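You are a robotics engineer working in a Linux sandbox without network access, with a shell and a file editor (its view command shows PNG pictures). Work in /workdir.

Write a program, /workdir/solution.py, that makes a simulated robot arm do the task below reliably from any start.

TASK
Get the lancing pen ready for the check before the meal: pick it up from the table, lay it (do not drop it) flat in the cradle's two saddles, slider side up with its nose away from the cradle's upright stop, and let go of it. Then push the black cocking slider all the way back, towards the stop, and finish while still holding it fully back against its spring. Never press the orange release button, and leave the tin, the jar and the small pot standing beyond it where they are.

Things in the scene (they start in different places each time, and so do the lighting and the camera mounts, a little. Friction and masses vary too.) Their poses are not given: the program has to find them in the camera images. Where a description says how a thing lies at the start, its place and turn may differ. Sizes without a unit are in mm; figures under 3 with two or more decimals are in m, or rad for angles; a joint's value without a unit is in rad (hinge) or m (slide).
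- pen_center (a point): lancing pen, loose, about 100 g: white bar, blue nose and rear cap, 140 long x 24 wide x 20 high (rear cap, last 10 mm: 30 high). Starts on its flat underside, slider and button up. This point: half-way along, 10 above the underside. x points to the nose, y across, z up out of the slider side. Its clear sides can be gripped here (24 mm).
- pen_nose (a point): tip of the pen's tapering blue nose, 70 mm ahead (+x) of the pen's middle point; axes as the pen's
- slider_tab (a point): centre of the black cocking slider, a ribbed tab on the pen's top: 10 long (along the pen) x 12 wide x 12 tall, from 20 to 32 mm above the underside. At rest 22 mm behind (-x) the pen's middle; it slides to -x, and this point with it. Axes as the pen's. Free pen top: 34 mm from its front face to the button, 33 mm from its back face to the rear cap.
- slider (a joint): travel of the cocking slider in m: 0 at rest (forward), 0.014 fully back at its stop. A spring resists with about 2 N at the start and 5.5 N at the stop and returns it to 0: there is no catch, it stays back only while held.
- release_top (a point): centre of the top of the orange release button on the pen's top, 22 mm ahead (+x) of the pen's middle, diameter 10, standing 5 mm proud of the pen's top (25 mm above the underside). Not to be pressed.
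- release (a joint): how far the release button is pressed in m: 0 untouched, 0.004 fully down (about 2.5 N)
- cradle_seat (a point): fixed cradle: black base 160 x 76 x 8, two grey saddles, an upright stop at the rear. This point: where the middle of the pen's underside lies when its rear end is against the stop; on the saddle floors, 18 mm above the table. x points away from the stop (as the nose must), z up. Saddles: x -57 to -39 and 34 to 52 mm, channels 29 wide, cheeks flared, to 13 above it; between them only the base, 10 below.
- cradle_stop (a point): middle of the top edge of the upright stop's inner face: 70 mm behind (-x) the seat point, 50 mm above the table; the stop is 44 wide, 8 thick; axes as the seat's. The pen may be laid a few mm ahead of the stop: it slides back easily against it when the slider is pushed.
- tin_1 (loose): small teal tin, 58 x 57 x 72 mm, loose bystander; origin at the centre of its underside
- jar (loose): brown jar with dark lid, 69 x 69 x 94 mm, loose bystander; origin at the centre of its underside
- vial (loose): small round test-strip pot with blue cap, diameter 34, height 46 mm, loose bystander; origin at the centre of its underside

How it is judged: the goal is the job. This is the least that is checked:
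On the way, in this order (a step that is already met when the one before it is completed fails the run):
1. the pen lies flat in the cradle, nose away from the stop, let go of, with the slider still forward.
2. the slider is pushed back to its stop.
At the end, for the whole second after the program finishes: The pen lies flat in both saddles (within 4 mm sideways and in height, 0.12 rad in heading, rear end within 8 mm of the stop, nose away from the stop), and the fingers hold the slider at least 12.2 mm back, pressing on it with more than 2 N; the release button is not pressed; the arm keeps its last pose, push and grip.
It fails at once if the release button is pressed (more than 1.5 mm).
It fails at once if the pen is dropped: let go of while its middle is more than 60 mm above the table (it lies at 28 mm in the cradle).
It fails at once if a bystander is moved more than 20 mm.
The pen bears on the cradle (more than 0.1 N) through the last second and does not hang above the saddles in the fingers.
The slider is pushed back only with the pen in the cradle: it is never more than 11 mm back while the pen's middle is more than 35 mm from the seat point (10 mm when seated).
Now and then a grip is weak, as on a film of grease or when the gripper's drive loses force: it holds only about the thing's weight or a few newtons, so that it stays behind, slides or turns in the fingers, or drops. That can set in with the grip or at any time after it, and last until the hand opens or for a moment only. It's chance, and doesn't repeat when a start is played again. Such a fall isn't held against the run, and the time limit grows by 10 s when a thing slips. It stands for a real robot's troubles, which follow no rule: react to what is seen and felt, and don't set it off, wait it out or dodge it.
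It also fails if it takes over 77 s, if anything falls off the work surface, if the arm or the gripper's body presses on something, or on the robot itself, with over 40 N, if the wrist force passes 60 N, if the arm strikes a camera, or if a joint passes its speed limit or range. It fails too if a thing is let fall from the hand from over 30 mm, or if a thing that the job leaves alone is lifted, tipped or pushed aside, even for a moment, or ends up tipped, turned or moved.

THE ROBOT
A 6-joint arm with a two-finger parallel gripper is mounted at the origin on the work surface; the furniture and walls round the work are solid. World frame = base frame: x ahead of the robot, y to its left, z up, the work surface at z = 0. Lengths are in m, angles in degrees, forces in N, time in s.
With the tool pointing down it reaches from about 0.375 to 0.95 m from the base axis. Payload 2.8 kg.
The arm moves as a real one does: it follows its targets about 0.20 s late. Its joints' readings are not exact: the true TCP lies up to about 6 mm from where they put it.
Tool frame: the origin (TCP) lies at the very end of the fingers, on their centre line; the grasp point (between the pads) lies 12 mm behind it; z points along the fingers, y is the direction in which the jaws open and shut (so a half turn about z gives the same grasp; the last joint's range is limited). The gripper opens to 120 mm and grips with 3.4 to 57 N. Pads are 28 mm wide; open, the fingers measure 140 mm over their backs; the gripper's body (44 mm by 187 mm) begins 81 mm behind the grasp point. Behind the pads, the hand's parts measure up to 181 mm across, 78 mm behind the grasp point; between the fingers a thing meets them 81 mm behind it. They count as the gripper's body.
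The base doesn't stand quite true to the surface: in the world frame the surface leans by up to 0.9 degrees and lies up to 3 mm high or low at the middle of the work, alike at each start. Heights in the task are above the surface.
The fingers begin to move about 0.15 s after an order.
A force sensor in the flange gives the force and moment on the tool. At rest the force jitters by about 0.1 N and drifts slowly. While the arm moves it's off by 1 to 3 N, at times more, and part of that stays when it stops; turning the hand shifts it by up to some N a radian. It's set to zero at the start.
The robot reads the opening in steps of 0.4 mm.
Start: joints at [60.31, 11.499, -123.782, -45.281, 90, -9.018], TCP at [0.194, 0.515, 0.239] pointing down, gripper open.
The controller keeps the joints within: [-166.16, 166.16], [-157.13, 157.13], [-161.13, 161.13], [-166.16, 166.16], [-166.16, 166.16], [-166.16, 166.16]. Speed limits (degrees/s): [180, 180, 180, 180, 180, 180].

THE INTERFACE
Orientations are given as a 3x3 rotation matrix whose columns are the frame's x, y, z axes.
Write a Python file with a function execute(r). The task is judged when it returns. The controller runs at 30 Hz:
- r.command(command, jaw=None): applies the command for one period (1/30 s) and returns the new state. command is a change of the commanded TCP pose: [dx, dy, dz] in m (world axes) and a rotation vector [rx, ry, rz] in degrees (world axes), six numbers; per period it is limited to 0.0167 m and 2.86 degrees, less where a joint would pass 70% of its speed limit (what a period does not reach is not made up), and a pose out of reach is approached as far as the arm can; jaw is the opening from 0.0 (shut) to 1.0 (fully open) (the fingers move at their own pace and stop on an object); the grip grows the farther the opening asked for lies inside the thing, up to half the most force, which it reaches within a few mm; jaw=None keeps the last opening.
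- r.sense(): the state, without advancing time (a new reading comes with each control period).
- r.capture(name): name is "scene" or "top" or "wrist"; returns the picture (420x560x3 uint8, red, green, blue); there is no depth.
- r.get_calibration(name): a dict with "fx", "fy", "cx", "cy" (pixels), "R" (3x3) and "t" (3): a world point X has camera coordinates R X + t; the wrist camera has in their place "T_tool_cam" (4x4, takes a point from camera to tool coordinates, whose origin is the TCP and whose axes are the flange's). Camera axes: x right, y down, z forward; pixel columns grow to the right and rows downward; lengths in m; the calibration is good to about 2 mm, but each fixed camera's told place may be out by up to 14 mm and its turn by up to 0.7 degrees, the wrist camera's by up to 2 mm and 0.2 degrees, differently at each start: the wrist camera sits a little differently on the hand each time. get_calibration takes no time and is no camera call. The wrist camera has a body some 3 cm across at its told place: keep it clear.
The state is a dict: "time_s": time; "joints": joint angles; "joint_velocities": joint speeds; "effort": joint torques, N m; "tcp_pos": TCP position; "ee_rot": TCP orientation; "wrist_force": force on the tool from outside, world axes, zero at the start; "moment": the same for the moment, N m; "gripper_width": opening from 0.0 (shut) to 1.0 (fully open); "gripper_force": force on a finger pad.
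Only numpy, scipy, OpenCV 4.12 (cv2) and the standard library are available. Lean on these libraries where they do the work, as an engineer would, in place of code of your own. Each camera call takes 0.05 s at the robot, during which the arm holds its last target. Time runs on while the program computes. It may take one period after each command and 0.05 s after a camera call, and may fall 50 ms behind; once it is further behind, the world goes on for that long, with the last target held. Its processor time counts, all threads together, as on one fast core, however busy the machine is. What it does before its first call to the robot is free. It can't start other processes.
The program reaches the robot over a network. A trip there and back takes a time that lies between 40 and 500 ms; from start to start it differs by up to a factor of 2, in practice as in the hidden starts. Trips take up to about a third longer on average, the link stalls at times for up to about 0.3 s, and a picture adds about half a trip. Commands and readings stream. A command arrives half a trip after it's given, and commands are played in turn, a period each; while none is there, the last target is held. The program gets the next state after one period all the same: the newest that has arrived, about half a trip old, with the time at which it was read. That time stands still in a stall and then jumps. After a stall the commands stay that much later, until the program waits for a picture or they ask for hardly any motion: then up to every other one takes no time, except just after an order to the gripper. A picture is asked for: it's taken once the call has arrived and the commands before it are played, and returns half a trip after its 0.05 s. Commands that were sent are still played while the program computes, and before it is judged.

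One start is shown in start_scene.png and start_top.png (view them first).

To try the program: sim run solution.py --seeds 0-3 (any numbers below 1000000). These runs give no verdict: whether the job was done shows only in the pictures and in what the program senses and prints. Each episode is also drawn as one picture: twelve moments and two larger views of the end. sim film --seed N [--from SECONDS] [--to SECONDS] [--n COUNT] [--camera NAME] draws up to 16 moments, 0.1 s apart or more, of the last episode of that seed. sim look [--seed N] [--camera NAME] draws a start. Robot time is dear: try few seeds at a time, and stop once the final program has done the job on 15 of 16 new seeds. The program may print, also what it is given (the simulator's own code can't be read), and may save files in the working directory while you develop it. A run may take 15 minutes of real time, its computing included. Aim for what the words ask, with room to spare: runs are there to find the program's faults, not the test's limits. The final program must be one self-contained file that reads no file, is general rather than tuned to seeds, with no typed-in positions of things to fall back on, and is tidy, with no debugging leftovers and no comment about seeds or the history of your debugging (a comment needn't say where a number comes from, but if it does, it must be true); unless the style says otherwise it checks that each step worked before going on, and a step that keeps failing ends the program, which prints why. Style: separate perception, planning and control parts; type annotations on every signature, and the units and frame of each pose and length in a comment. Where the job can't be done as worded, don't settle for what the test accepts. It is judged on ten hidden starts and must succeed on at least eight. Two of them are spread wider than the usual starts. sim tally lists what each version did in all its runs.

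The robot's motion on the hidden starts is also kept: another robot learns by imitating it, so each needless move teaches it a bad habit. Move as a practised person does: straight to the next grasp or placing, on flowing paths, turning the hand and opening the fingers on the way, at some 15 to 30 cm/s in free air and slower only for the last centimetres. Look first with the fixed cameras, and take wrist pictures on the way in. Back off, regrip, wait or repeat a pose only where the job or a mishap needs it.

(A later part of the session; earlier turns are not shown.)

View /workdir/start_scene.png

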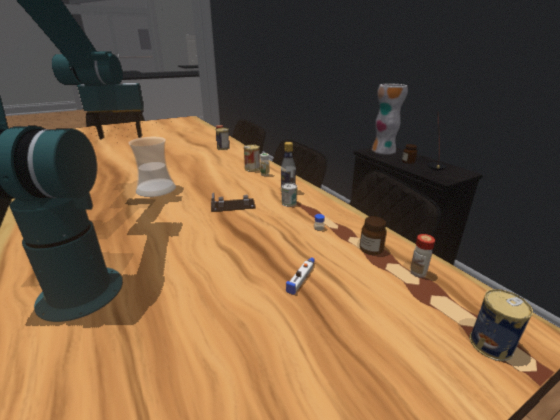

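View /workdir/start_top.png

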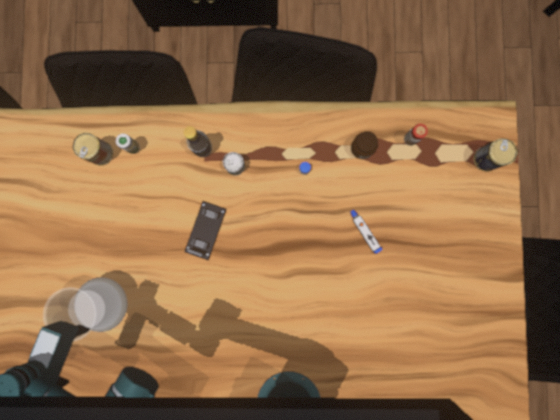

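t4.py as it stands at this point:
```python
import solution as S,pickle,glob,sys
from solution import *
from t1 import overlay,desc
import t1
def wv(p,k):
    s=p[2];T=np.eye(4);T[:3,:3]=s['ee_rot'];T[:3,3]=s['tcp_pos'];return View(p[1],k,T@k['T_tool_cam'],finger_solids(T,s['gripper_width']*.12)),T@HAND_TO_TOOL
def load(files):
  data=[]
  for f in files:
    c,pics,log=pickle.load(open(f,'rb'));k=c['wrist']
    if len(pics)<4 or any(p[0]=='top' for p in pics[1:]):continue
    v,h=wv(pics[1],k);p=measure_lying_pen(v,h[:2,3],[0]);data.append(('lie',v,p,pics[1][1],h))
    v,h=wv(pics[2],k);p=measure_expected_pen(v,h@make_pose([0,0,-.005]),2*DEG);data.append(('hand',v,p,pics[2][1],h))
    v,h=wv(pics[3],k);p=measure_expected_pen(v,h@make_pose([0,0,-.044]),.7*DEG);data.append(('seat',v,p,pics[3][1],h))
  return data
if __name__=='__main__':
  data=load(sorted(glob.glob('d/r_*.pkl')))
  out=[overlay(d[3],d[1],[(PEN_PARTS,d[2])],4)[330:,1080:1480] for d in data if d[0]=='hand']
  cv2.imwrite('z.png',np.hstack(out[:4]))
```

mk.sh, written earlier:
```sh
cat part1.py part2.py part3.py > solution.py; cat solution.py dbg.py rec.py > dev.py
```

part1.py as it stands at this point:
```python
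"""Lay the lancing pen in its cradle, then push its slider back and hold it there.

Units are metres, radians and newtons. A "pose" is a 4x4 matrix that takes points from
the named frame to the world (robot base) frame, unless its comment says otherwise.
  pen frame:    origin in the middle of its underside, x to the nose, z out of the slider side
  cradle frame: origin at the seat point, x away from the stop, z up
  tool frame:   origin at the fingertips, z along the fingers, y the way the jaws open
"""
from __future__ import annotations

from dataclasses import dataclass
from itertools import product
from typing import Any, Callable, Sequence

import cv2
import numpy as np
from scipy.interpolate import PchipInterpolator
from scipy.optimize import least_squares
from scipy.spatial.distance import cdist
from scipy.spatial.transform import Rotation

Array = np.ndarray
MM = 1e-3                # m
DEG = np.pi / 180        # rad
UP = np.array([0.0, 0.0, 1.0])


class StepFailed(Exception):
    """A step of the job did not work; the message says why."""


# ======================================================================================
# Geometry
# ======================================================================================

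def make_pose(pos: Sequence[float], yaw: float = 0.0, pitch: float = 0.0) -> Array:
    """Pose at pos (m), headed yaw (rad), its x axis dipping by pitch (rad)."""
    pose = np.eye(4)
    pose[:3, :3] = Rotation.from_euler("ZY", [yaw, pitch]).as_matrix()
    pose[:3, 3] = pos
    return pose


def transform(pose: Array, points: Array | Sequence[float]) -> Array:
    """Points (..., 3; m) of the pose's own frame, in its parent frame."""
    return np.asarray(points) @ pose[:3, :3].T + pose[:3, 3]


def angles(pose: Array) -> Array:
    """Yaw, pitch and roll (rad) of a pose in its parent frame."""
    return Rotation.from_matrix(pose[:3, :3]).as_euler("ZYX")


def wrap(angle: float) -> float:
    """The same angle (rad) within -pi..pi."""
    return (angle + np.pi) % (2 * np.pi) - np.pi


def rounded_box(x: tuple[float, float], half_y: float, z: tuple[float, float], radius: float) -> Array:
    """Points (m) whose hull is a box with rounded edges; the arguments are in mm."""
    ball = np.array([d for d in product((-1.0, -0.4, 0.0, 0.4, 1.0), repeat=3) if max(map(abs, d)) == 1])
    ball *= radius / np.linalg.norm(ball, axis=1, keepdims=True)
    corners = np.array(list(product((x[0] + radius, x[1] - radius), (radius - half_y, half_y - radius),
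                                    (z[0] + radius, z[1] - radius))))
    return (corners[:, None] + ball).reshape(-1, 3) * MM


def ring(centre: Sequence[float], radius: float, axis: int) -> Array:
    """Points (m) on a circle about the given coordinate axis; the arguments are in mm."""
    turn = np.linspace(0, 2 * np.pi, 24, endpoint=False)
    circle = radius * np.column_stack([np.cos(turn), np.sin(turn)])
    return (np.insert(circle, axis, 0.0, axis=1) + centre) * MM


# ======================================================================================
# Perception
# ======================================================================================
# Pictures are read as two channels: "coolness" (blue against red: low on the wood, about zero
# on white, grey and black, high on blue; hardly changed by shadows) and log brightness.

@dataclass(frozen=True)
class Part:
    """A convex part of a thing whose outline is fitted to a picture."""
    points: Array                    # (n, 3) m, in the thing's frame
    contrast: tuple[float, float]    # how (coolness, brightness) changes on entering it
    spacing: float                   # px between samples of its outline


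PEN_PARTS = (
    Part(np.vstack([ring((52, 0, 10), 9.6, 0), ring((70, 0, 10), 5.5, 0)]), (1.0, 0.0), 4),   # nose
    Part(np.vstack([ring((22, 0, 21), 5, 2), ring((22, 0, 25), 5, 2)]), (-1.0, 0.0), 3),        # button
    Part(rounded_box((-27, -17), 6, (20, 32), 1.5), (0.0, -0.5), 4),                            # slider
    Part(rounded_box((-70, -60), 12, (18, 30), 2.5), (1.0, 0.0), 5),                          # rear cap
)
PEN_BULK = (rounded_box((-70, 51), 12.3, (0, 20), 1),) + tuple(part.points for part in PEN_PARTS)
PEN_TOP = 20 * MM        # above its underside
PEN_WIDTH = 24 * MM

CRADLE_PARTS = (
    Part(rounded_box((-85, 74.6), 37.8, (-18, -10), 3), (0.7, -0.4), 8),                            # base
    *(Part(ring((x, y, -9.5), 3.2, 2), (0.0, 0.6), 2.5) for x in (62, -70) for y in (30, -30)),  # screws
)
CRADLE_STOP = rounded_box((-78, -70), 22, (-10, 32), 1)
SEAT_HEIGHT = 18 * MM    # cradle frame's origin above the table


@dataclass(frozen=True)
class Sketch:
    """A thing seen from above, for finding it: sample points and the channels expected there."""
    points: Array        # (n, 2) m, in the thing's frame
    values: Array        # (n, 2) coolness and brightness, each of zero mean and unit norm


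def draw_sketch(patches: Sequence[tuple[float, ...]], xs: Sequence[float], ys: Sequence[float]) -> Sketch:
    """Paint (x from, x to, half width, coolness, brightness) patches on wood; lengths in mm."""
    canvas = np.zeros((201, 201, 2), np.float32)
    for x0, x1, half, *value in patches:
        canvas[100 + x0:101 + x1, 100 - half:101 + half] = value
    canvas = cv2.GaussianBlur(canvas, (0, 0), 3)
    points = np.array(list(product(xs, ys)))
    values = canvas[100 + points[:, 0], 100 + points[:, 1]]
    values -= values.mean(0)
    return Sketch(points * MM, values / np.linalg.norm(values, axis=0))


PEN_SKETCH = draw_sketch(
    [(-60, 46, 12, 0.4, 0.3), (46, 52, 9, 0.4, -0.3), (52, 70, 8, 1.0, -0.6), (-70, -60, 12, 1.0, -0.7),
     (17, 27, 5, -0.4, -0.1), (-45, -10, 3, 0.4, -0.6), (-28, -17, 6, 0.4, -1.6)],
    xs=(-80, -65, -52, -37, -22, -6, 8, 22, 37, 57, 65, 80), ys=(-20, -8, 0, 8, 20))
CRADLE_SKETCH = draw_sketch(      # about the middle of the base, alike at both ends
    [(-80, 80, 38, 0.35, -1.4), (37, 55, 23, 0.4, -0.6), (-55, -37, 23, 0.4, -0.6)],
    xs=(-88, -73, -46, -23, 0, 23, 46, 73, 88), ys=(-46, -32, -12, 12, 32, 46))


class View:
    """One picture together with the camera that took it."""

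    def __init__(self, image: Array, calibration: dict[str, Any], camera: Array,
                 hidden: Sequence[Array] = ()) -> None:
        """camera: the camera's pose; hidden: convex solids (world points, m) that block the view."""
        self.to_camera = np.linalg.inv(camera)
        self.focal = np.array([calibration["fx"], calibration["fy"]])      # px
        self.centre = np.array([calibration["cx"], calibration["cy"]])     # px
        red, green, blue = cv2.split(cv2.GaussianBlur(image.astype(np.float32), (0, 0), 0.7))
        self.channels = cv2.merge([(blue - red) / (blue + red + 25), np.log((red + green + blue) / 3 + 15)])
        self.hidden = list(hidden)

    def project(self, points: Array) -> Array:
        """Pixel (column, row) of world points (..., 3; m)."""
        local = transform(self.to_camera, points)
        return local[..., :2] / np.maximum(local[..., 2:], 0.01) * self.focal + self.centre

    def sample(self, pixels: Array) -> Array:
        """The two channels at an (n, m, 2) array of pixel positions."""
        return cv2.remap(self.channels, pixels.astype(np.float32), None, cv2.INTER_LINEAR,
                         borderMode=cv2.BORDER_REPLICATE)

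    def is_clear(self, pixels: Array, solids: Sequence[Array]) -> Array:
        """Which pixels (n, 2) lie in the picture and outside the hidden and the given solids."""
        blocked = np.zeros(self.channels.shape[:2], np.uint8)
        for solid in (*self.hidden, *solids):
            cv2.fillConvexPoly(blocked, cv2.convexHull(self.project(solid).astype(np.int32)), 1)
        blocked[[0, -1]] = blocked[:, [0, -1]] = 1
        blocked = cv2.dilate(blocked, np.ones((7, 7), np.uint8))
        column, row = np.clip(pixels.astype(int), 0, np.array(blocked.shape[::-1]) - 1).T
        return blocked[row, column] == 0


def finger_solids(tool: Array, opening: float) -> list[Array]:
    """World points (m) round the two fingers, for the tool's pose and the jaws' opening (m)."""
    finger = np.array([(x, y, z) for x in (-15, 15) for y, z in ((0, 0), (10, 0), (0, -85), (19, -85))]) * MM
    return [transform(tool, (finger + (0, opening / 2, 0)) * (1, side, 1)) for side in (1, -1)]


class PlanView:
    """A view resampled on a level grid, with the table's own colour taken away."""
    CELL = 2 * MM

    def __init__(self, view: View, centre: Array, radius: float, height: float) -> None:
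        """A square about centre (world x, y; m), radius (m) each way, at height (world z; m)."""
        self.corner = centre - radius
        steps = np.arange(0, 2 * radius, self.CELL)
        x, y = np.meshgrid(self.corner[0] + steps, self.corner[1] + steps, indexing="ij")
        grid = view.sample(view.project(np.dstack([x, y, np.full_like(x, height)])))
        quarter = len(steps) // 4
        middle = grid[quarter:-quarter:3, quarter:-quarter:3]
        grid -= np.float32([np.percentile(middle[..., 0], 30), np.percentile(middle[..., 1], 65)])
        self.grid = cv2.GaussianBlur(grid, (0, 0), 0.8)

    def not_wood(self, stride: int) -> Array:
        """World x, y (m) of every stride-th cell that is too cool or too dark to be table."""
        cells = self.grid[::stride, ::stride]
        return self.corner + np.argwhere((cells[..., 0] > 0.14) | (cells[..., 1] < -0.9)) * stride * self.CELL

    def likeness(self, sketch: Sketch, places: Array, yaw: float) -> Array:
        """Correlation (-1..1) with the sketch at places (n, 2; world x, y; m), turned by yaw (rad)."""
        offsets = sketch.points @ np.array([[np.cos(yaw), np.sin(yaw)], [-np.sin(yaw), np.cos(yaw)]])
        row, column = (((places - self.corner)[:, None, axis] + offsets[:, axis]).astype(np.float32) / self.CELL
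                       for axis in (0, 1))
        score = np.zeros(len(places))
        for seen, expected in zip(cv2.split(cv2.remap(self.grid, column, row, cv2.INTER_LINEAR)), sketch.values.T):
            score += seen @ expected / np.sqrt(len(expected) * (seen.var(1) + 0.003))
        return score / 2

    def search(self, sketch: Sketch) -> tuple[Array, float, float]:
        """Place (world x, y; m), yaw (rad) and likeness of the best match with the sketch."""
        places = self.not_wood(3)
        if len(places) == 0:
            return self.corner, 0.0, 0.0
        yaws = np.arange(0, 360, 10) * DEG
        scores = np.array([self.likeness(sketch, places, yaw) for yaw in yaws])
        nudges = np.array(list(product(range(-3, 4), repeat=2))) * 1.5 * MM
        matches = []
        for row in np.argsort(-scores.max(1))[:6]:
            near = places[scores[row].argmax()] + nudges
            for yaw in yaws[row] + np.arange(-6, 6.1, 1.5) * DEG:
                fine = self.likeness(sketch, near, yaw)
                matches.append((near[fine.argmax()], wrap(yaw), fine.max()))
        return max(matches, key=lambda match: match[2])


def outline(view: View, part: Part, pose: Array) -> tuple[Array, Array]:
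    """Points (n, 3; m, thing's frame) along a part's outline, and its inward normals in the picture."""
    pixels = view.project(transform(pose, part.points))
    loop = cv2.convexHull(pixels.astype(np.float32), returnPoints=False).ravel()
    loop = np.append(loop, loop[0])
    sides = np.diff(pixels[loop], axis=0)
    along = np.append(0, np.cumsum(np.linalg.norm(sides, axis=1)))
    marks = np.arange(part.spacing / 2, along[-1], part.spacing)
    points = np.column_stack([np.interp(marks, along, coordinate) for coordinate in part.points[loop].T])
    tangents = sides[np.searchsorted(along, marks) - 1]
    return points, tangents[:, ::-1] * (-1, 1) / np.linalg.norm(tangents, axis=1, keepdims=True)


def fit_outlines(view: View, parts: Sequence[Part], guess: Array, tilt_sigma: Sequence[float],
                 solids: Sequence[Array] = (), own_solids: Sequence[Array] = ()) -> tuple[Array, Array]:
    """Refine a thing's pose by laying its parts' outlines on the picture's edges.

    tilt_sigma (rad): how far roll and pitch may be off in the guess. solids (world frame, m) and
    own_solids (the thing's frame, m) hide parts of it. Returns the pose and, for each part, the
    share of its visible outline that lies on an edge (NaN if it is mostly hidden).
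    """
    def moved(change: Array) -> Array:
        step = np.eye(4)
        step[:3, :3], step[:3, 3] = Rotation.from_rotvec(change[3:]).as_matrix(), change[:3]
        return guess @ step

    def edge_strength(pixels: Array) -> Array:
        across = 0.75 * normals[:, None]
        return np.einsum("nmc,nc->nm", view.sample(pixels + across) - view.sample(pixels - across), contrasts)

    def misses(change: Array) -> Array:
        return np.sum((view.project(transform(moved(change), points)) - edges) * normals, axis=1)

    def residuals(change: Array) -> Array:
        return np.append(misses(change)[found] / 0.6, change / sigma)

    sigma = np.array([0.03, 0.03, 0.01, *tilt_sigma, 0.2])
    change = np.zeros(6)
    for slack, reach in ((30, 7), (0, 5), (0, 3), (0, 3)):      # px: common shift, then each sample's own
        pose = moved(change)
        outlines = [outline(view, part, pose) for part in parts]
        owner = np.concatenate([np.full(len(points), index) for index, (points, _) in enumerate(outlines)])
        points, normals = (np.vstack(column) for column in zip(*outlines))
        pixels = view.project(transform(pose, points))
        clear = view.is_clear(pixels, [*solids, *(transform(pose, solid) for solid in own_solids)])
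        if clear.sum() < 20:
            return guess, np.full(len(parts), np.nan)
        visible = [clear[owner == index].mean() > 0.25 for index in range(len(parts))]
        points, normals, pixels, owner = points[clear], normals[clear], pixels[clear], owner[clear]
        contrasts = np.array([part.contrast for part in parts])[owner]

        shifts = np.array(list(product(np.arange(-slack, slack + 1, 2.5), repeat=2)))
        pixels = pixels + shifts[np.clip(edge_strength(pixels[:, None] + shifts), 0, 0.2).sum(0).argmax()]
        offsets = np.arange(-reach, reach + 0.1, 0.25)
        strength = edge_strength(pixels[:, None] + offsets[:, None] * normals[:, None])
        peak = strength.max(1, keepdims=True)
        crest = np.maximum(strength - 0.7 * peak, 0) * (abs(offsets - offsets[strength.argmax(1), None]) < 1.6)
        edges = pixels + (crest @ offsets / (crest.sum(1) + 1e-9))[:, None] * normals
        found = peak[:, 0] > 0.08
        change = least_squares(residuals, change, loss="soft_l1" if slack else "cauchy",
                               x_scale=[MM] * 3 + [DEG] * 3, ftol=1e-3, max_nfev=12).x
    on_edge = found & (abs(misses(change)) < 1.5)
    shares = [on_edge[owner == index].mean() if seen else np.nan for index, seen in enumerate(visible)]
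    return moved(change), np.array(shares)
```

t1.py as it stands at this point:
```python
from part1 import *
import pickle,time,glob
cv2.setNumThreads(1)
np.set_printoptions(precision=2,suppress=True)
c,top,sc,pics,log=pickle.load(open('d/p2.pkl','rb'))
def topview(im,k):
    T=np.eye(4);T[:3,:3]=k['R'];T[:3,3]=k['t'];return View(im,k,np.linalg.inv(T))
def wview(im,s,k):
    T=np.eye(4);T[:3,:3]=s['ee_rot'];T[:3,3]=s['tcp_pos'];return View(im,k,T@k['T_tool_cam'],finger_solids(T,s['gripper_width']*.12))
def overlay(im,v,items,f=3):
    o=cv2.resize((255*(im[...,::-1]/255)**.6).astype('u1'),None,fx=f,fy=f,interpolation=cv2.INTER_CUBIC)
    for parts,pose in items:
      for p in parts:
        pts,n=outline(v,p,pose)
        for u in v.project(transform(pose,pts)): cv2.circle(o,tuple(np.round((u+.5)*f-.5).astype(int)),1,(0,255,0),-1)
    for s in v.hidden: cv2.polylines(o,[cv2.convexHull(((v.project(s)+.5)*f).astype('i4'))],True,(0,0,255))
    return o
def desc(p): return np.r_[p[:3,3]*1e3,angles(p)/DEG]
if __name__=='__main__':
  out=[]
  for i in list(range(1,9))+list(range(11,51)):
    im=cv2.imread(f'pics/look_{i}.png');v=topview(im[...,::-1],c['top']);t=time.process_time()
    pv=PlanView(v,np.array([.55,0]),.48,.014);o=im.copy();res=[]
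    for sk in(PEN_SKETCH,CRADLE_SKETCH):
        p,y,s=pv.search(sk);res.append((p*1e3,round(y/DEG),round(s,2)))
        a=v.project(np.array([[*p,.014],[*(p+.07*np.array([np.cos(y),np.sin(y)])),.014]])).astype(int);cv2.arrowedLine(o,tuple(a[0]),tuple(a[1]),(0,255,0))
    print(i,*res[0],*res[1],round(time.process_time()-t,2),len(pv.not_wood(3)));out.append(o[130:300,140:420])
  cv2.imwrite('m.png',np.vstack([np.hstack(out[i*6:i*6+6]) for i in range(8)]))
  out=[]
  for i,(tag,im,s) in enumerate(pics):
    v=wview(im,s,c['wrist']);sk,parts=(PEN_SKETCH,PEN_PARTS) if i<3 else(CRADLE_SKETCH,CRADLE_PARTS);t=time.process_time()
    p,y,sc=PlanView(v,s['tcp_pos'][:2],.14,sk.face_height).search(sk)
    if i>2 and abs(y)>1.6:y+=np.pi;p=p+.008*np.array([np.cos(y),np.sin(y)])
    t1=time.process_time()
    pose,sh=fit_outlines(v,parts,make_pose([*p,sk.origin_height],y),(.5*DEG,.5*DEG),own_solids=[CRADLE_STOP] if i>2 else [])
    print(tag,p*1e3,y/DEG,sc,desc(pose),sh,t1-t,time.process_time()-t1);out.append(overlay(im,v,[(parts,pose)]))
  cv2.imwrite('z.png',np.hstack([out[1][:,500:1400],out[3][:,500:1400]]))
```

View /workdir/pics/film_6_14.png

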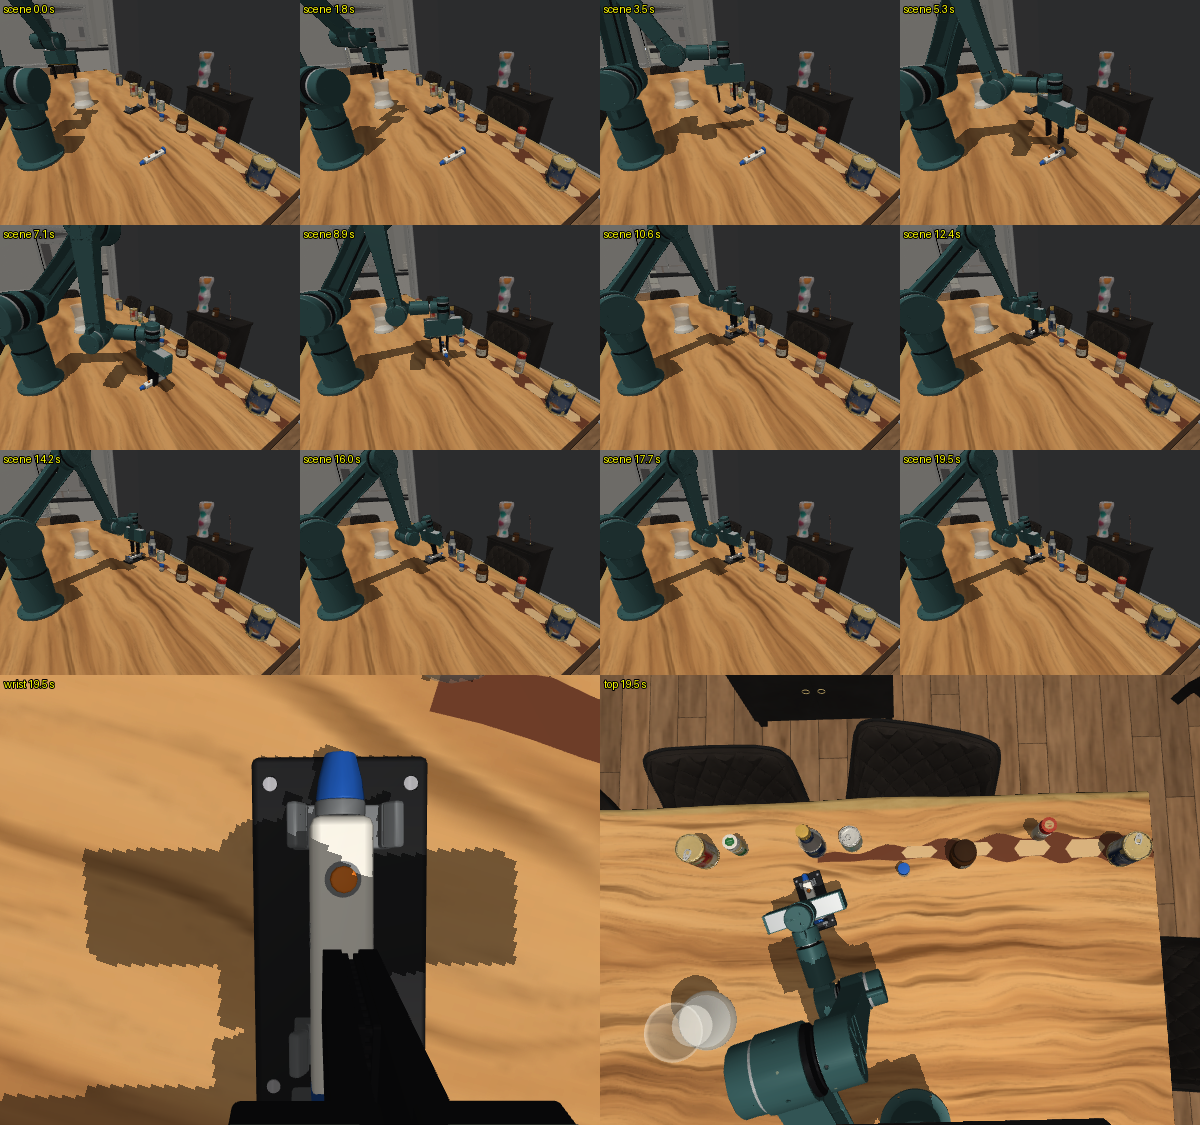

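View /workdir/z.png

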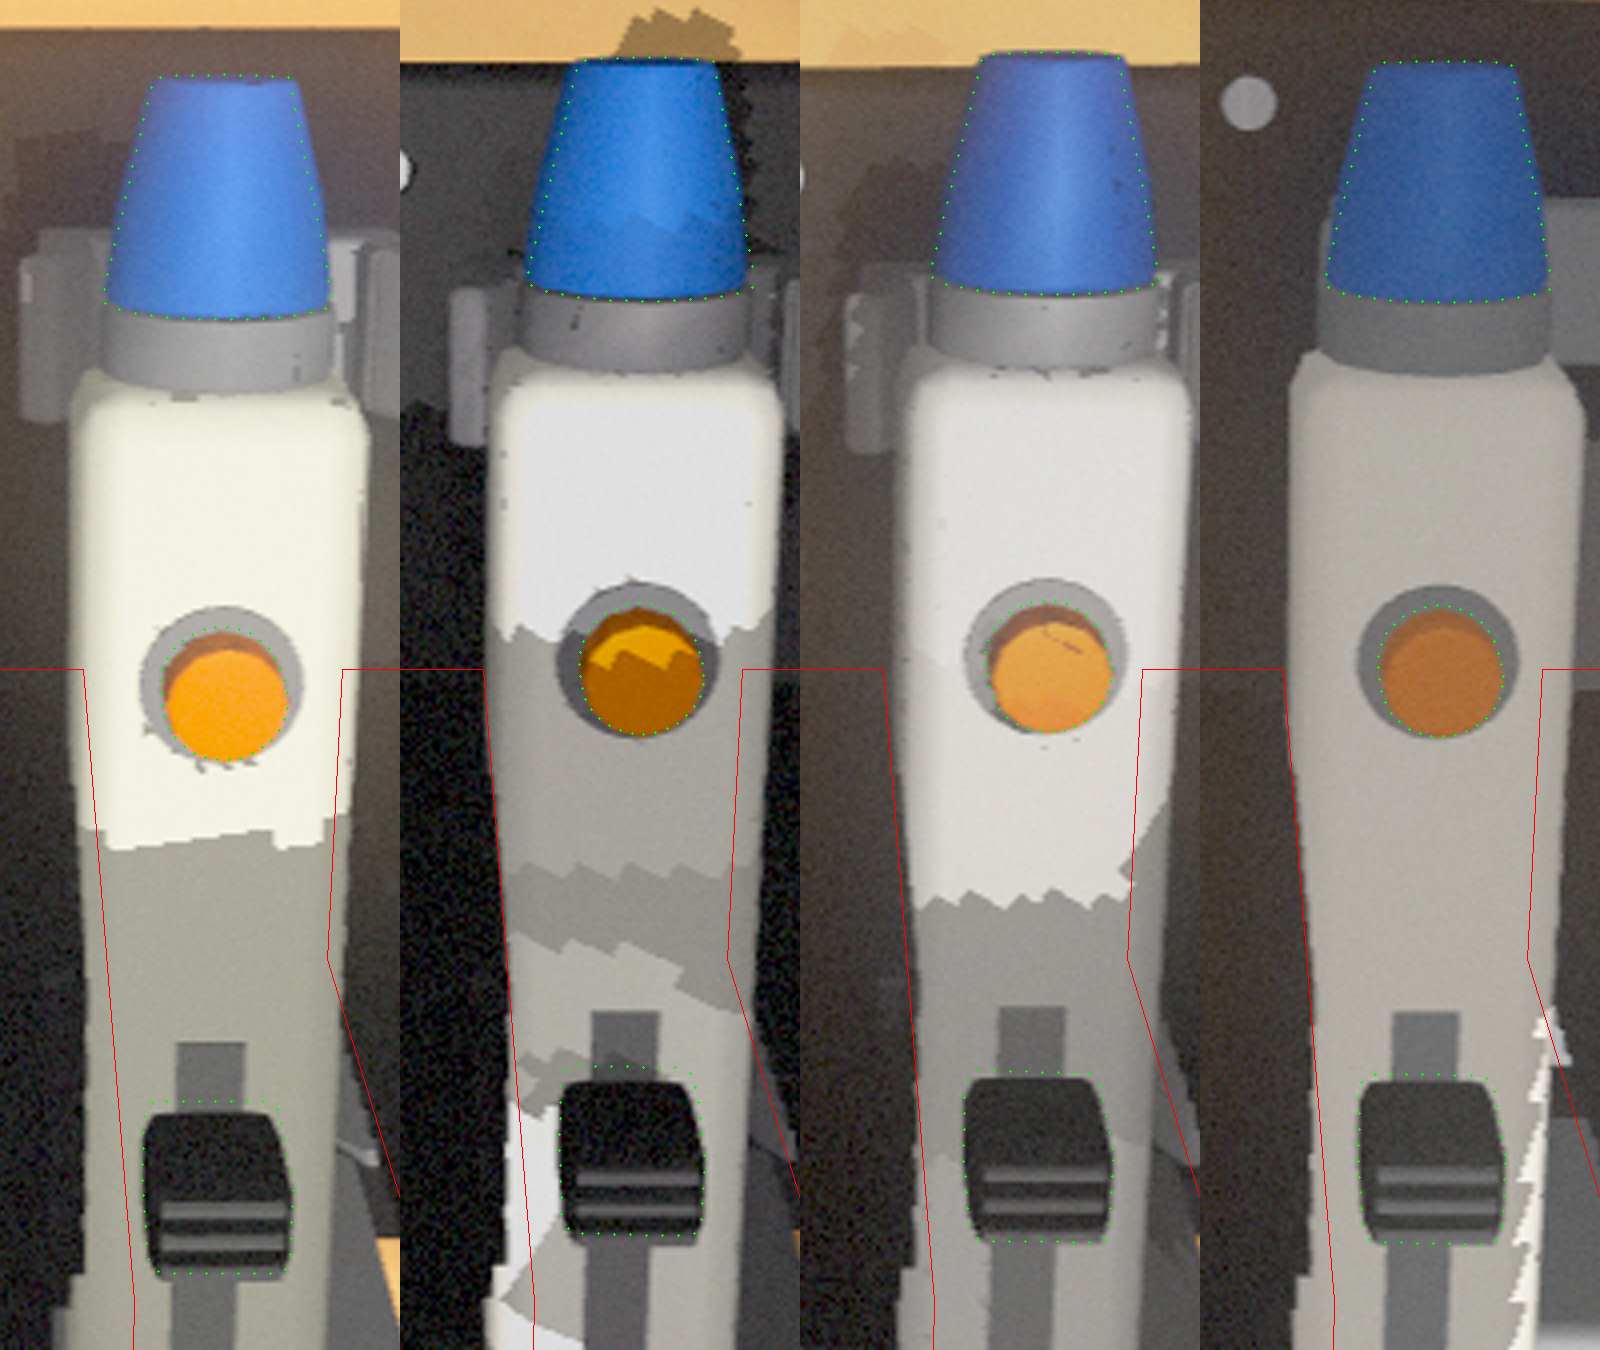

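```bash
cd /workdir; cat > t5.py <<'E'
from t4 import *
data=load(sorted(glob.glob('d/r_*.pkl')))
def ell(x,zc,ry,rz):
    t=np.linspace(0,2*np.pi,24,endpoint=False);return np.c_[x+0*t,ry*np.cos(t),zc+rz*np.sin(t)]*MM
names='nx nry nrz tr br bz sx0 sx1 sy sz0 sr cx1 cy cz0 cr bt'.split()
q0=np.array([52,9.6,9.6,5.5,5,21,-27,-17,6,20,1.5,-60,12,18,2.5,25.])
def parts(q):
    nx,nry,nrz,tr,br,bz,sx0,sx1,sy,sz0,sr,cx1,cy,cz0,cr,bt=q
    P=[np.vstack([ell(nx,10,nry,nry),ell(70,10,tr,tr)]),np.vstack([ring((22,0,bz),br,2),ring((22,0,bt),br,2)]),rounded_box((sx0,sx1),sy,(sz0,32),sr),rounded_box((-70,cx1),cy,(cz0,30),cr)]
    return [Part(p,o.contrast,o.spacing) for p,o in zip(P,PEN_PARTS)]
q=q0.copy();poses=[levelled(d[2]) for d in data]
def mv(P,c):
    s=np.eye(4);s[:3,:3]=Rotation.from_rotvec(c[3:]*DEG).as_matrix();s[:3,3]=c[:3]*MM;return P@s
ch=np.zeros((len(data),6))
for it in range(3):
    obs=[]
    for d,P,c in zip(data,poses,ch):
        v=d[1];o=[]
        for p in parts(q):
            pts,n=outline(v,p,mv(P,c));px=v.project(transform(mv(P,c),pts));cl=v.is_clear(px,[]);px,n=px[cl],n[cl]
            if len(px)<3:o.append(None);continue
            off=np.arange(-4,4.1,.125);g=px[:,None]+off[:,None]*n[:,None];st=(v.sample(g+.75*n[:,None])-v.sample(g-.75*n[:,None]))@np.array(p.contrast)
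            ok=st.max(1)>.08;o.append(((px+off[st.argmax(1),None]*n)[ok],n[ok]))
        obs.append(o)
    def res(x,split=False):
        ps=parts(x[:len(q0)]);r=[]
        for d,P,c,o in zip(data,poses,x[len(q0):].reshape(-1,6),obs):
            T=mv(P,c)
            for p,e in zip(ps,o):
                if e is None:continue
                r.append(((d[1].project(transform(T,p.points))@e[1].T).min(0)-(e[0]*e[1]).sum(1))/.6)
            r.append(c[3:5]/.25)
        r.append((x[:len(q0)]-q0)/1.5*np.where(np.arange(16)==15,10,1));r.append([(x[6]+x[7]+44)/.3])
        return np.concatenate(r)
    s=least_squares(res,np.r_[q,ch.ravel()],loss='soft_l1',max_nfev=10,diff_step=None,jac=lambda x:np.column_stack([(res(x+.03*e)-res(x-.03*e))/.06 for e in np.eye(len(x))]));q=s.x[:16];ch=s.x[16:].reshape(-1,6)
    print(dict(zip(names,q.round(2).tolist())),s.cost)
for d,P,c in zip(data,poses,ch):
    p,sh=fit_outlines(d[1],parts(q),mv(P,c*[1,1,1,0,0,1]),(1*DEG,2*DEG if d[0]=='hand' else .7*DEG));print(d[0],c,desc(np.linalg.inv(d[4])@p),sh)
E
OMP_NUM_THREADS=1 python3 t5.py
```

```text
{'nx': 52.15, 'nry': 8.91, 'nrz': 9.6, 'tr': 6.04, 'br': 4.81, 'bz': 21.57, 'sx0': -25.86, 'sx1': -17.68, 'sy': 5.83, 'sz0': 20.1, 'sr': 1.58, 'cx1': -60.52, 'cy': 11.92, 'cz0': 18.44, 'cr': 2.29, 'bt': 24.87} 372.63746582688793
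{'nx': 52.2, 'nry': 8.99, 'nrz': 9.6, 'tr': 6.62, 'br': 4.8, 'bz': 21.23, 'sx0': -25.75, 'sx1': -17.7, 'sy': 5.84, 'sz0': 19.87, 'sr': 1.55, 'cx1': -60.63, 'cy': 11.94, 'cz0': 17.95, 'cr': 2.51, 'bt': 24.83} 353.9407138835072
{'nx': 52.24, 'nry': 9.08, 'nrz': 9.6, 'tr': 6.93, 'br': 4.81, 'bz': 21.21, 'sx0': -25.8, 'sx1': -17.73, 'sy': 5.84, 'sz0': 19.89, 'sr': 1.56, 'cx1': -60.61, 'cy': 11.92, 'cz0': 18.24, 'cr': 2.3, 'bt': 24.82} 433.36037138095264
lie [-0.19 -0.23 -1.06  0.13  0.34  0.05] [ 17.94 -21.35 -92.15  -0.06   1.25   1.4 ] [0.89 1.   0.9  0.96]
hand [-0.15  0.31  0.56  0.06  0.38 -0.22] [-1.48  1.21 -1.83  0.11  0.46  0.17] [0.91 1.   1.    nan]
seat [-0.14  0.17 -0.85  0.06  0.3  -0.06] [ -0.58   0.61 -40.22   0.39   0.28   0.01] [0.93 1.   1.   0.9 ]
lie [-0.32  0.05 -1.01  0.07  0.02 -0.07] [  5.16   0.31 -90.4    0.67   0.86   0.56] [0.94 1.   0.95 1.  ]
hand [-0.28  1.2   1.14 -0.14 -0.09 -0.36] [-0.14 -0.77 -4.57  0.12 -0.13 -0.92] [0.81 1.   0.97  nan]
seat [-0.08  0.44 -0.25  0.01 -0.07  0.1 ] [  0.81  -0.14 -43.4   -0.45  -0.05   0.15] [1.   1.   1.   0.97]
lie [-0.28  0.05 -0.95  0.1  -0.07 -0.03] [-10.25  11.92 -90.19   0.11   0.77   0.57] [0.91 1.   0.9  1.  ]
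hand [-0.13  0.58 -0.05  0.01 -0.16 -0.34] [ 0.35 -1.07 -4.26 -0.13 -0.2  -0.26] [0.85 1.   0.97  nan]
seat [-0.18  0.05 -0.24  0.07 -0.09  0.05] [  0.62  -0.4  -43.71  -0.31  -0.29   0.23] [0.88 1.   1.   1.  ]
lie [-0.25  0.06 -1.12  0.01 -0.03 -0.03] [ 18.86  15.08 -92.57  -0.56   0.9   -0.03] [0.88 1.   0.85 1.  ]
hand [-0.2   0.87 -0.18 -0.05  0.   -0.35] [-0.41 -0.7  -5.18  0.11 -0.19 -0.55] [0.88 1.   0.91  nan]
seat [-0.05  0.63 -0.22  0.04 -0.07  0.11] [  1.05   0.52 -43.79  -0.32  -0.03   0.12] [0.93 1.   0.88 0.97]
```

```bash
cd /workdir; python3 - <<'E'
s=open('part1.py').read()
a=s.index("PEN_PARTS = (");b=s.index("PEN_BULK")
s=s[:a]+'''PEN_PARTS = (      # outlines as they appear: nose, button, slider, rear cap
    Part(np.vstack([ring((x, 0, 10), radius, 0) for x, radius in ((52.2, 9), (60, 7.8), (69.9, 5.9))]), (1.0, 0.0), 4),
    Part(np.vstack([ring((22, 0, z), 4.8, 2) for z in (21.2, 24.8)]), (-1.0, 0.0), 3),
    Part(rounded_box((-25.8, -17.7), 5.85, (20, 32), 1.5), (0.0, -0.5), 4),
    Part(rounded_box((-69.3, -60.2), 11.9, (18, 30), 2.4), (1.0, 0.0), 5),
)
'''+s[b:]
a=s.index("CRADLE_PARTS = (");b=s.index("CRADLE_STOP")
s=s[:a]+'''CRADLE_PARTS = (   # the base and its four screws
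    Part(rounded_box((-85, 74.6), 37.7, (-18, -10), 3), (0.7, -0.4), 8),
    *(Part(ring((x, y, -9.5), 3.2, 2), (0.0, 0.6), 2.5) for x in (62, -70) for y in (29.9, -29.9)),
)
'''+s[b:]
open('part1.py','w').write(s)
E
sh mk.sh; cat > t6.py <<'E'
from t4 import *
for d in load(sorted(glob.glob('d/r_*.pkl'))):
    p,sh=fit_outlines(d[1],PEN_PARTS,levelled(d[2]),(1*DEG,2*DEG if d[0]=='hand' else .7*DEG));print(d[0],desc(p)[2].round(1),desc(np.linalg.inv(d[4])@p),sh)
E
python3 t6.py;  sim run dev.py --seeds 23,25,34,41,44,45 | cut -c1-170
```

```text
lie -8.1 [ 18.08 -21.17 -90.84  -0.04   1.28   1.32] [1.   1.   0.76 0.96]
hand 56.9 [-1.21  0.9  -1.58  0.18  0.11 -0.61] [0.73 1.   1.    nan]
seat 15.8 [ -0.4    0.47 -39.49   0.39   0.34  -0.43] [0.83 1.   1.   0.95]
lie -7.0 [  5.36   0.28 -89.11   0.68   0.93   0.3 ] [1. 1. 1. 1.]
hand 58.3 [ 0.11 -1.04 -4.34  0.23 -0.48 -1.58] [0.71 1.   1.    nan]
seat 12.9 [  0.96  -0.51 -42.58  -0.51   0.15  -0.85] [0.73 1.   1.   1.  ]
lie -7.2 [ -9.97  11.93 -88.95   0.08   0.91   0.49] [1.   1.   0.9  0.96]
hand 58.8 [ 0.59 -1.07 -4.04 -0.12 -0.52 -0.34] [0.76 1.   1.    nan]
seat 14.1 [  0.73  -0.47 -42.89  -0.33  -0.09  -0.11] [0.9 1.  1.  1. ]
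lie -9.0 [ 19.    15.12 -91.19  -0.58   0.94   0.06] [1.   1.   0.81 1.  ]
hand 56.3 [-0.16 -1.14 -4.87  0.19 -0.48 -1.66] [0.75 1.   0.88  nan]
seat 15.0 [  1.19   0.23 -42.94  -0.35   0.16  -0.71] [0.73 1.   0.92 1.  ]
seed 23: ran (16.9 s, 0.23 s of it while the program computed)
  peaks (forces smoothed over 0.04 s; joint_speed as a share of its limit): {'wrist_N': 13.26, 'joint_speed': 0.4}
  printed:
      fit pen [548.2 237.8  -2.2  76.5  -0.1  -0.1] vs guess [-2.2 -0.2 -2.2 -0.5 -0.1 -0.1] [100. 100.  76. 100.]
    approach_pen 3.5  pen in cradle 
    grasp 5.2 [-0.   0.  -5.5  0.   0.   0. ] pen in cradle 
      fit pen [626.  -85.9  63.4 -23.1  -0.9  -0.4] vs guess [ 0.8 -0.4  0.7 -0.1 -0.9 -0.4] [ 69. 100. 100.  nan]
      fit cradle [618.8 -86.5  11.9 -22.7   0.6  -0. ] vs guess [ 1.5  4.  -3.9  0.3  0.6 -0. ] [100. 100. 100.  nan  nan]
    carry 8.7 [ 0.8 -0.4 -4.8 -0.1 -0.9 -0.4] pen in cradle 
      creep True cmd 2.2 hand-p0 [ 0.8 -0.2 -0.5] 0.5
      fit pen [622.9 -88.3  13.  -23.    0.7  -0.2] vs guess [ 1.  -0.1  1.1 -0.2  0.7 -0.2] [ 73. 100. 100. 100.]
    lay 12.1  pen in cradle [ 4.5 -0.1  1.1 -0.2  0.1 -0.2]
      creep True cmd 3.3 hand-p0 [ 0.5 -0.6  1.4] -0.7
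    Holding the slider at its stop with 13.7 N.
    push_slider 15.5  pen in cradle 
    /workdir/d/r_8151771916.pkl
seed 25: ran (22.87 s, 0.58 s of it while the program computed)
  peaks (forces smoothed over 0.04 s; joint_speed as a share of its limit): {'wrist_N': 10.4, 'joint_speed': 0.52}
  printed:
      fit pen [ 501.1  123.6   -4.4 -169.9    0.    -0.1] vs guess [-2.5 -1.7 -4.4  0.1  0.  -0.1] [100. 100.  81. 100.]
    approach_pen 4.8  pen in cradle 
    grasp 6.5 [ 0.2  0.  -5.6  0.   0.   0. ] pen in cradle 
    Mishap: the pen slipped out of the fingers; looking for the pen again.
      fit pen [ 501.2  121.    -4.3 -159.8    0.2   -0.3] vs guess [-1.9  0.2  0.1  0.2  0.2 -0.3] [100. 100.  85.  96.]
    find_pen_again 9.4  pen in cradle 
    grasp 11.1 [ 0.3  0.  -5.9  0.   0.   0. ] pen in cradle 
      fit pen [ 414.  -208.6   60.8   23.1   -0.2   -0.6] vs guess [-0.3  1.  -0.2  0.2 -0.2 -0.5] [ 62. 100. 100.  nan]
      fit cradle [ 405.8 -218.4    9.7   23.1    0.1    0.1] vs guess [-4.6  3.1 -4.   0.1  0.1  0.1] [100. 100. 100.  nan  nan]
    carry 15.2 [ 0.   1.  -6.1  0.2 -0.2 -0.5] pen in cradle 
      creep True cmd 2.4 hand-p0 [ 0.5 -0.3 -1.1] 1.1
      fit pen [ 410.3 -217.5   10.9   22.9   -0.3   -0.2] vs guess [ 1.  -0.9  1.2 -0.2 -0.3 -0.2] [ 78. 100.  78. 100.]
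    lay 18.6  pen in cradle [ 4.5 -0.9  1.2 -0.2 -0.3 -0.3]
      creep True cmd 1.6 hand-p0 [1.3 0.6 1. ] -1.4
    Holding the slider at its stop with 10.7 N.
    push_slider 21.4  pen in cradle 
    /workdir/d/r_8160640118.pkl
seed 34: ran (16.32 s, 0.26 s of it while the program computed)
  peaks (forces smoothed over 0.04 s; joint_speed as a share of its limit): {'wrist_N': 12.06, 'joint_speed': 0.35}
  printed:
      fit pen [336.9 284.5  -3.3  66.9   0.1  -0.1] vs guess [-1.9 -0.7 -3.3 -0.1  0.1 -0.1] [100. 100. 100. 100.]
    approach_pen 3.2  pen in cradle 
    grasp 5.0 [ 0.3  0.  -5.3  0.   0.   0. ] pen in cradle 
      fit pen [ 523.3 -124.5   62.6   31.8   -0.8   -1.2] vs guess [ 1.1  0.2  1.3  0.3 -0.9 -1.3] [ 78. 100. 100.  nan]
      fit cradle [ 520.5 -133.2   10.5   32.     0.1    0. ] vs guess [ 0.9  2.6 -4.2  0.5  0.1  0. ] [100. 100. 100.  nan  nan]
    carry 8.3 [ 1.4  0.2 -4.   0.3 -0.9 -1.3] pen in cradle 
      creep True cmd 2.4 hand-p0 [ 0.8 -0.5 -0.6] 0.6
      fit pen [ 525.  -132.1   11.9   31.8   -0.1   -0.8] vs guess [ 0.9 -1.5  1.3 -0.2 -0.1 -0.8] [ 78. 100. 100. 100.]
    lay 11.8  pen in cradle [ 4.4 -1.5  1.3 -0.2 -0.2 -0.8]
      creep True cmd 2.0 hand-p0 [1.5 0.7 1.1] -1.6
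    Holding the slider at its stop with 11.3 N.
    push_slider 14.8  pen in cradle 
    /workdir/d/r_8149590781.pkl
seed 41: ran (17.39 s, 0.29 s of it while the program computed)
  peaks (forces smoothed over 0.04 s; joint_speed as a share of its limit): {'wrist_N': 12.54, 'joint_speed': 0.4}
  printed:
      fit pen [624.4 281.2  -1.6 -47.8   0.2   0. ] vs guess [-2.  -1.1 -1.6 -0.8  0.2  0. ] [100. 100.  81. 100.]
    approach_pen 3.6  pen in cradle 
    grasp 5.4 [-0.2  0.  -5.6  0.   0.   0. ] pen in cradle 
      fit pen [606.4 -57.5  62.8   8.5  -0.2  -0.3] vs guess [-0.4 -0.2 -0.6  0.1 -0.2 -0.3] [ 68. 100.  97.  nan]
      fit cradle [601.2 -61.   11.9   8.1   0.5  -0. ] vs guess [ 1.1  4.9 -4.5 -0.4  0.5 -0. ] [100. 100.  65.  nan  nan]
    carry 8.8 [-0.7 -0.2 -6.1  0.1 -0.2 -0.3] pen in cradle 
      creep True cmd 2.6 hand-p0 [ 0.6 -0.2 -0.8] 0.8
      fit pen [606.  -61.   13.7   8.1   0.   -0.1] vs guess [ 1.3 -0.7  1.7 -0.1  0.  -0.1] [ 88. 100.  89. 100.]
    lay 12.3  pen in cradle [ 4.8 -0.7  1.8 -0.1 -0.5 -0. ]
      creep True cmd 3.9 hand-p0 [-0.5  0.2  1.2] 0.4
    Holding the slider at its stop with 12.5 N.
    push_slider 15.9  pen in cradle 
    /workdir/d/r_8151190536.pkl
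seed 44: ran (15.44 s, 0.15 s of it while the program computed)
  peaks (forces smoothed over 0.04 s; joint_speed as a share of its limit): {'wrist_N': 10.94, 'joint_speed': 0.47}
  printed:
      fit pen [418.8 241.6  -2.5  -1.5   0.6   0.1] vs guess [-2.2 -1.4 -2.5 -0.   0.6  0.1] [100. 100. 100. 100.]
    approach_pen 3.1  pen in cradle 
    grasp 4.8 [-1.   0.  -5.8  0.   0.   0. ] pen in cradle 
      fit pen [523.7 -44.4  63.2 -12.8   0.1  -0.4] vs guess [ 0.5  0.9  0.6  0.2  0.1 -0.5] [ 68. 100. 100.  nan]
      fit cradle [513.4 -53.   12.1 -13.    0.1   0. ] vs guess [-0.  -1.  -3.5 -0.   0.1  0. ] [ 72. 100. 100.  nan  nan]
    carry 7.5 [-0.5  0.9 -5.2  0.2  0.1 -0.5] pen in cradle 
      creep True cmd 2.3 hand-p0 [ 0.6 -0.3 -0.7] 0.7
      fit pen [517.7 -54.4  13.2 -13.2   0.8  -0.4] vs guess [ 1.  -0.5  1.1 -0.2  0.8 -0.4] [ 78. 100.  92. 100.]
    lay 11.0  pen in cradle [ 4.5 -0.5  1.1 -0.2  0.7 -0.5]
      creep True cmd 2.1 hand-p0 [1.1 1.6 1.4] -0.7
    Holding the slider at its stop with 10.5 N.
    push_slider 14.0  pen in cradle 
    /workdir/d/r_8166170799.pkl
seed 45: ran (15.6 s, 0.31 s of it while the program computed)
  peaks (forces smoothed over 0.04 s; joint_speed as a share of its limit): {'wrist_N': 11.61, 'joint_speed': 0.49}
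  printed:
      fit pen [487.6 128.7  -5.3 -84.7   0.8  -0. ] vs guess [-2.8 -0.6 -5.3 -0.7  0.8 -0. ] [100. 100.  90. 100.]
    approach_pen 3.8  pen in cradle 
    grasp 5.5 [-0.3  0.  -5.5  0.   0.   0. ] pen in cradle 
      fit pen [512.3  -9.1  61.2   7.    0.1  -0.3] vs guess [-0.5 -0.1  0.3  0.1  0.3 -0.3] [ 66. 100. 100.  nan]
      fit cradle [505.5 -17.8  11.    7.6   0.   -0. ] vs guess [-0.6 -0.  -1.7  0.6  0.  -0. ] [ 98. 100. 100.  nan  nan]
    carry 8.3 [-0.7 -0.1 -5.1  0.1  0.3 -0.3] pen in cradle 
      creep True cmd 1.2 hand-p0 [-0.  -0.2 -1. ] 1.0
      fit pen [509.7 -17.8  12.4   7.5   0.   -0.1] vs guess [ 0.6 -0.6  1.4 -0.   0.  -0.1] [ 78. 100.  78. 100.]
    lay 11.4  pen in cradle [ 4.1 -0.6  1.4 -0.  -0.  -0.1]
      creep True cmd 1.6 hand-p0 [ 1.4 -0.2  1.4] -1.3
    Holding the slider at its stop with 10.5 N.
    push_slider 14.2  pen in cradle 
    /workdir/d/r_8166920475.pkl
seed 23 drawn, picture: /workdir/pics/film_12_23.png
seed 25 drawn, picture: /workdir/pics/film_12_25.png
seed 34 drawn, picture: /workdir/pics/film_12_34.png
seed 41 drawn, picture: /workdir/pics/film_12_41.png
seed 44 drawn, picture: /workdir/pics/film_12_44.png
seed 45 drawn, picture: /workdir/pics/film_12_45.png
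6 run
```

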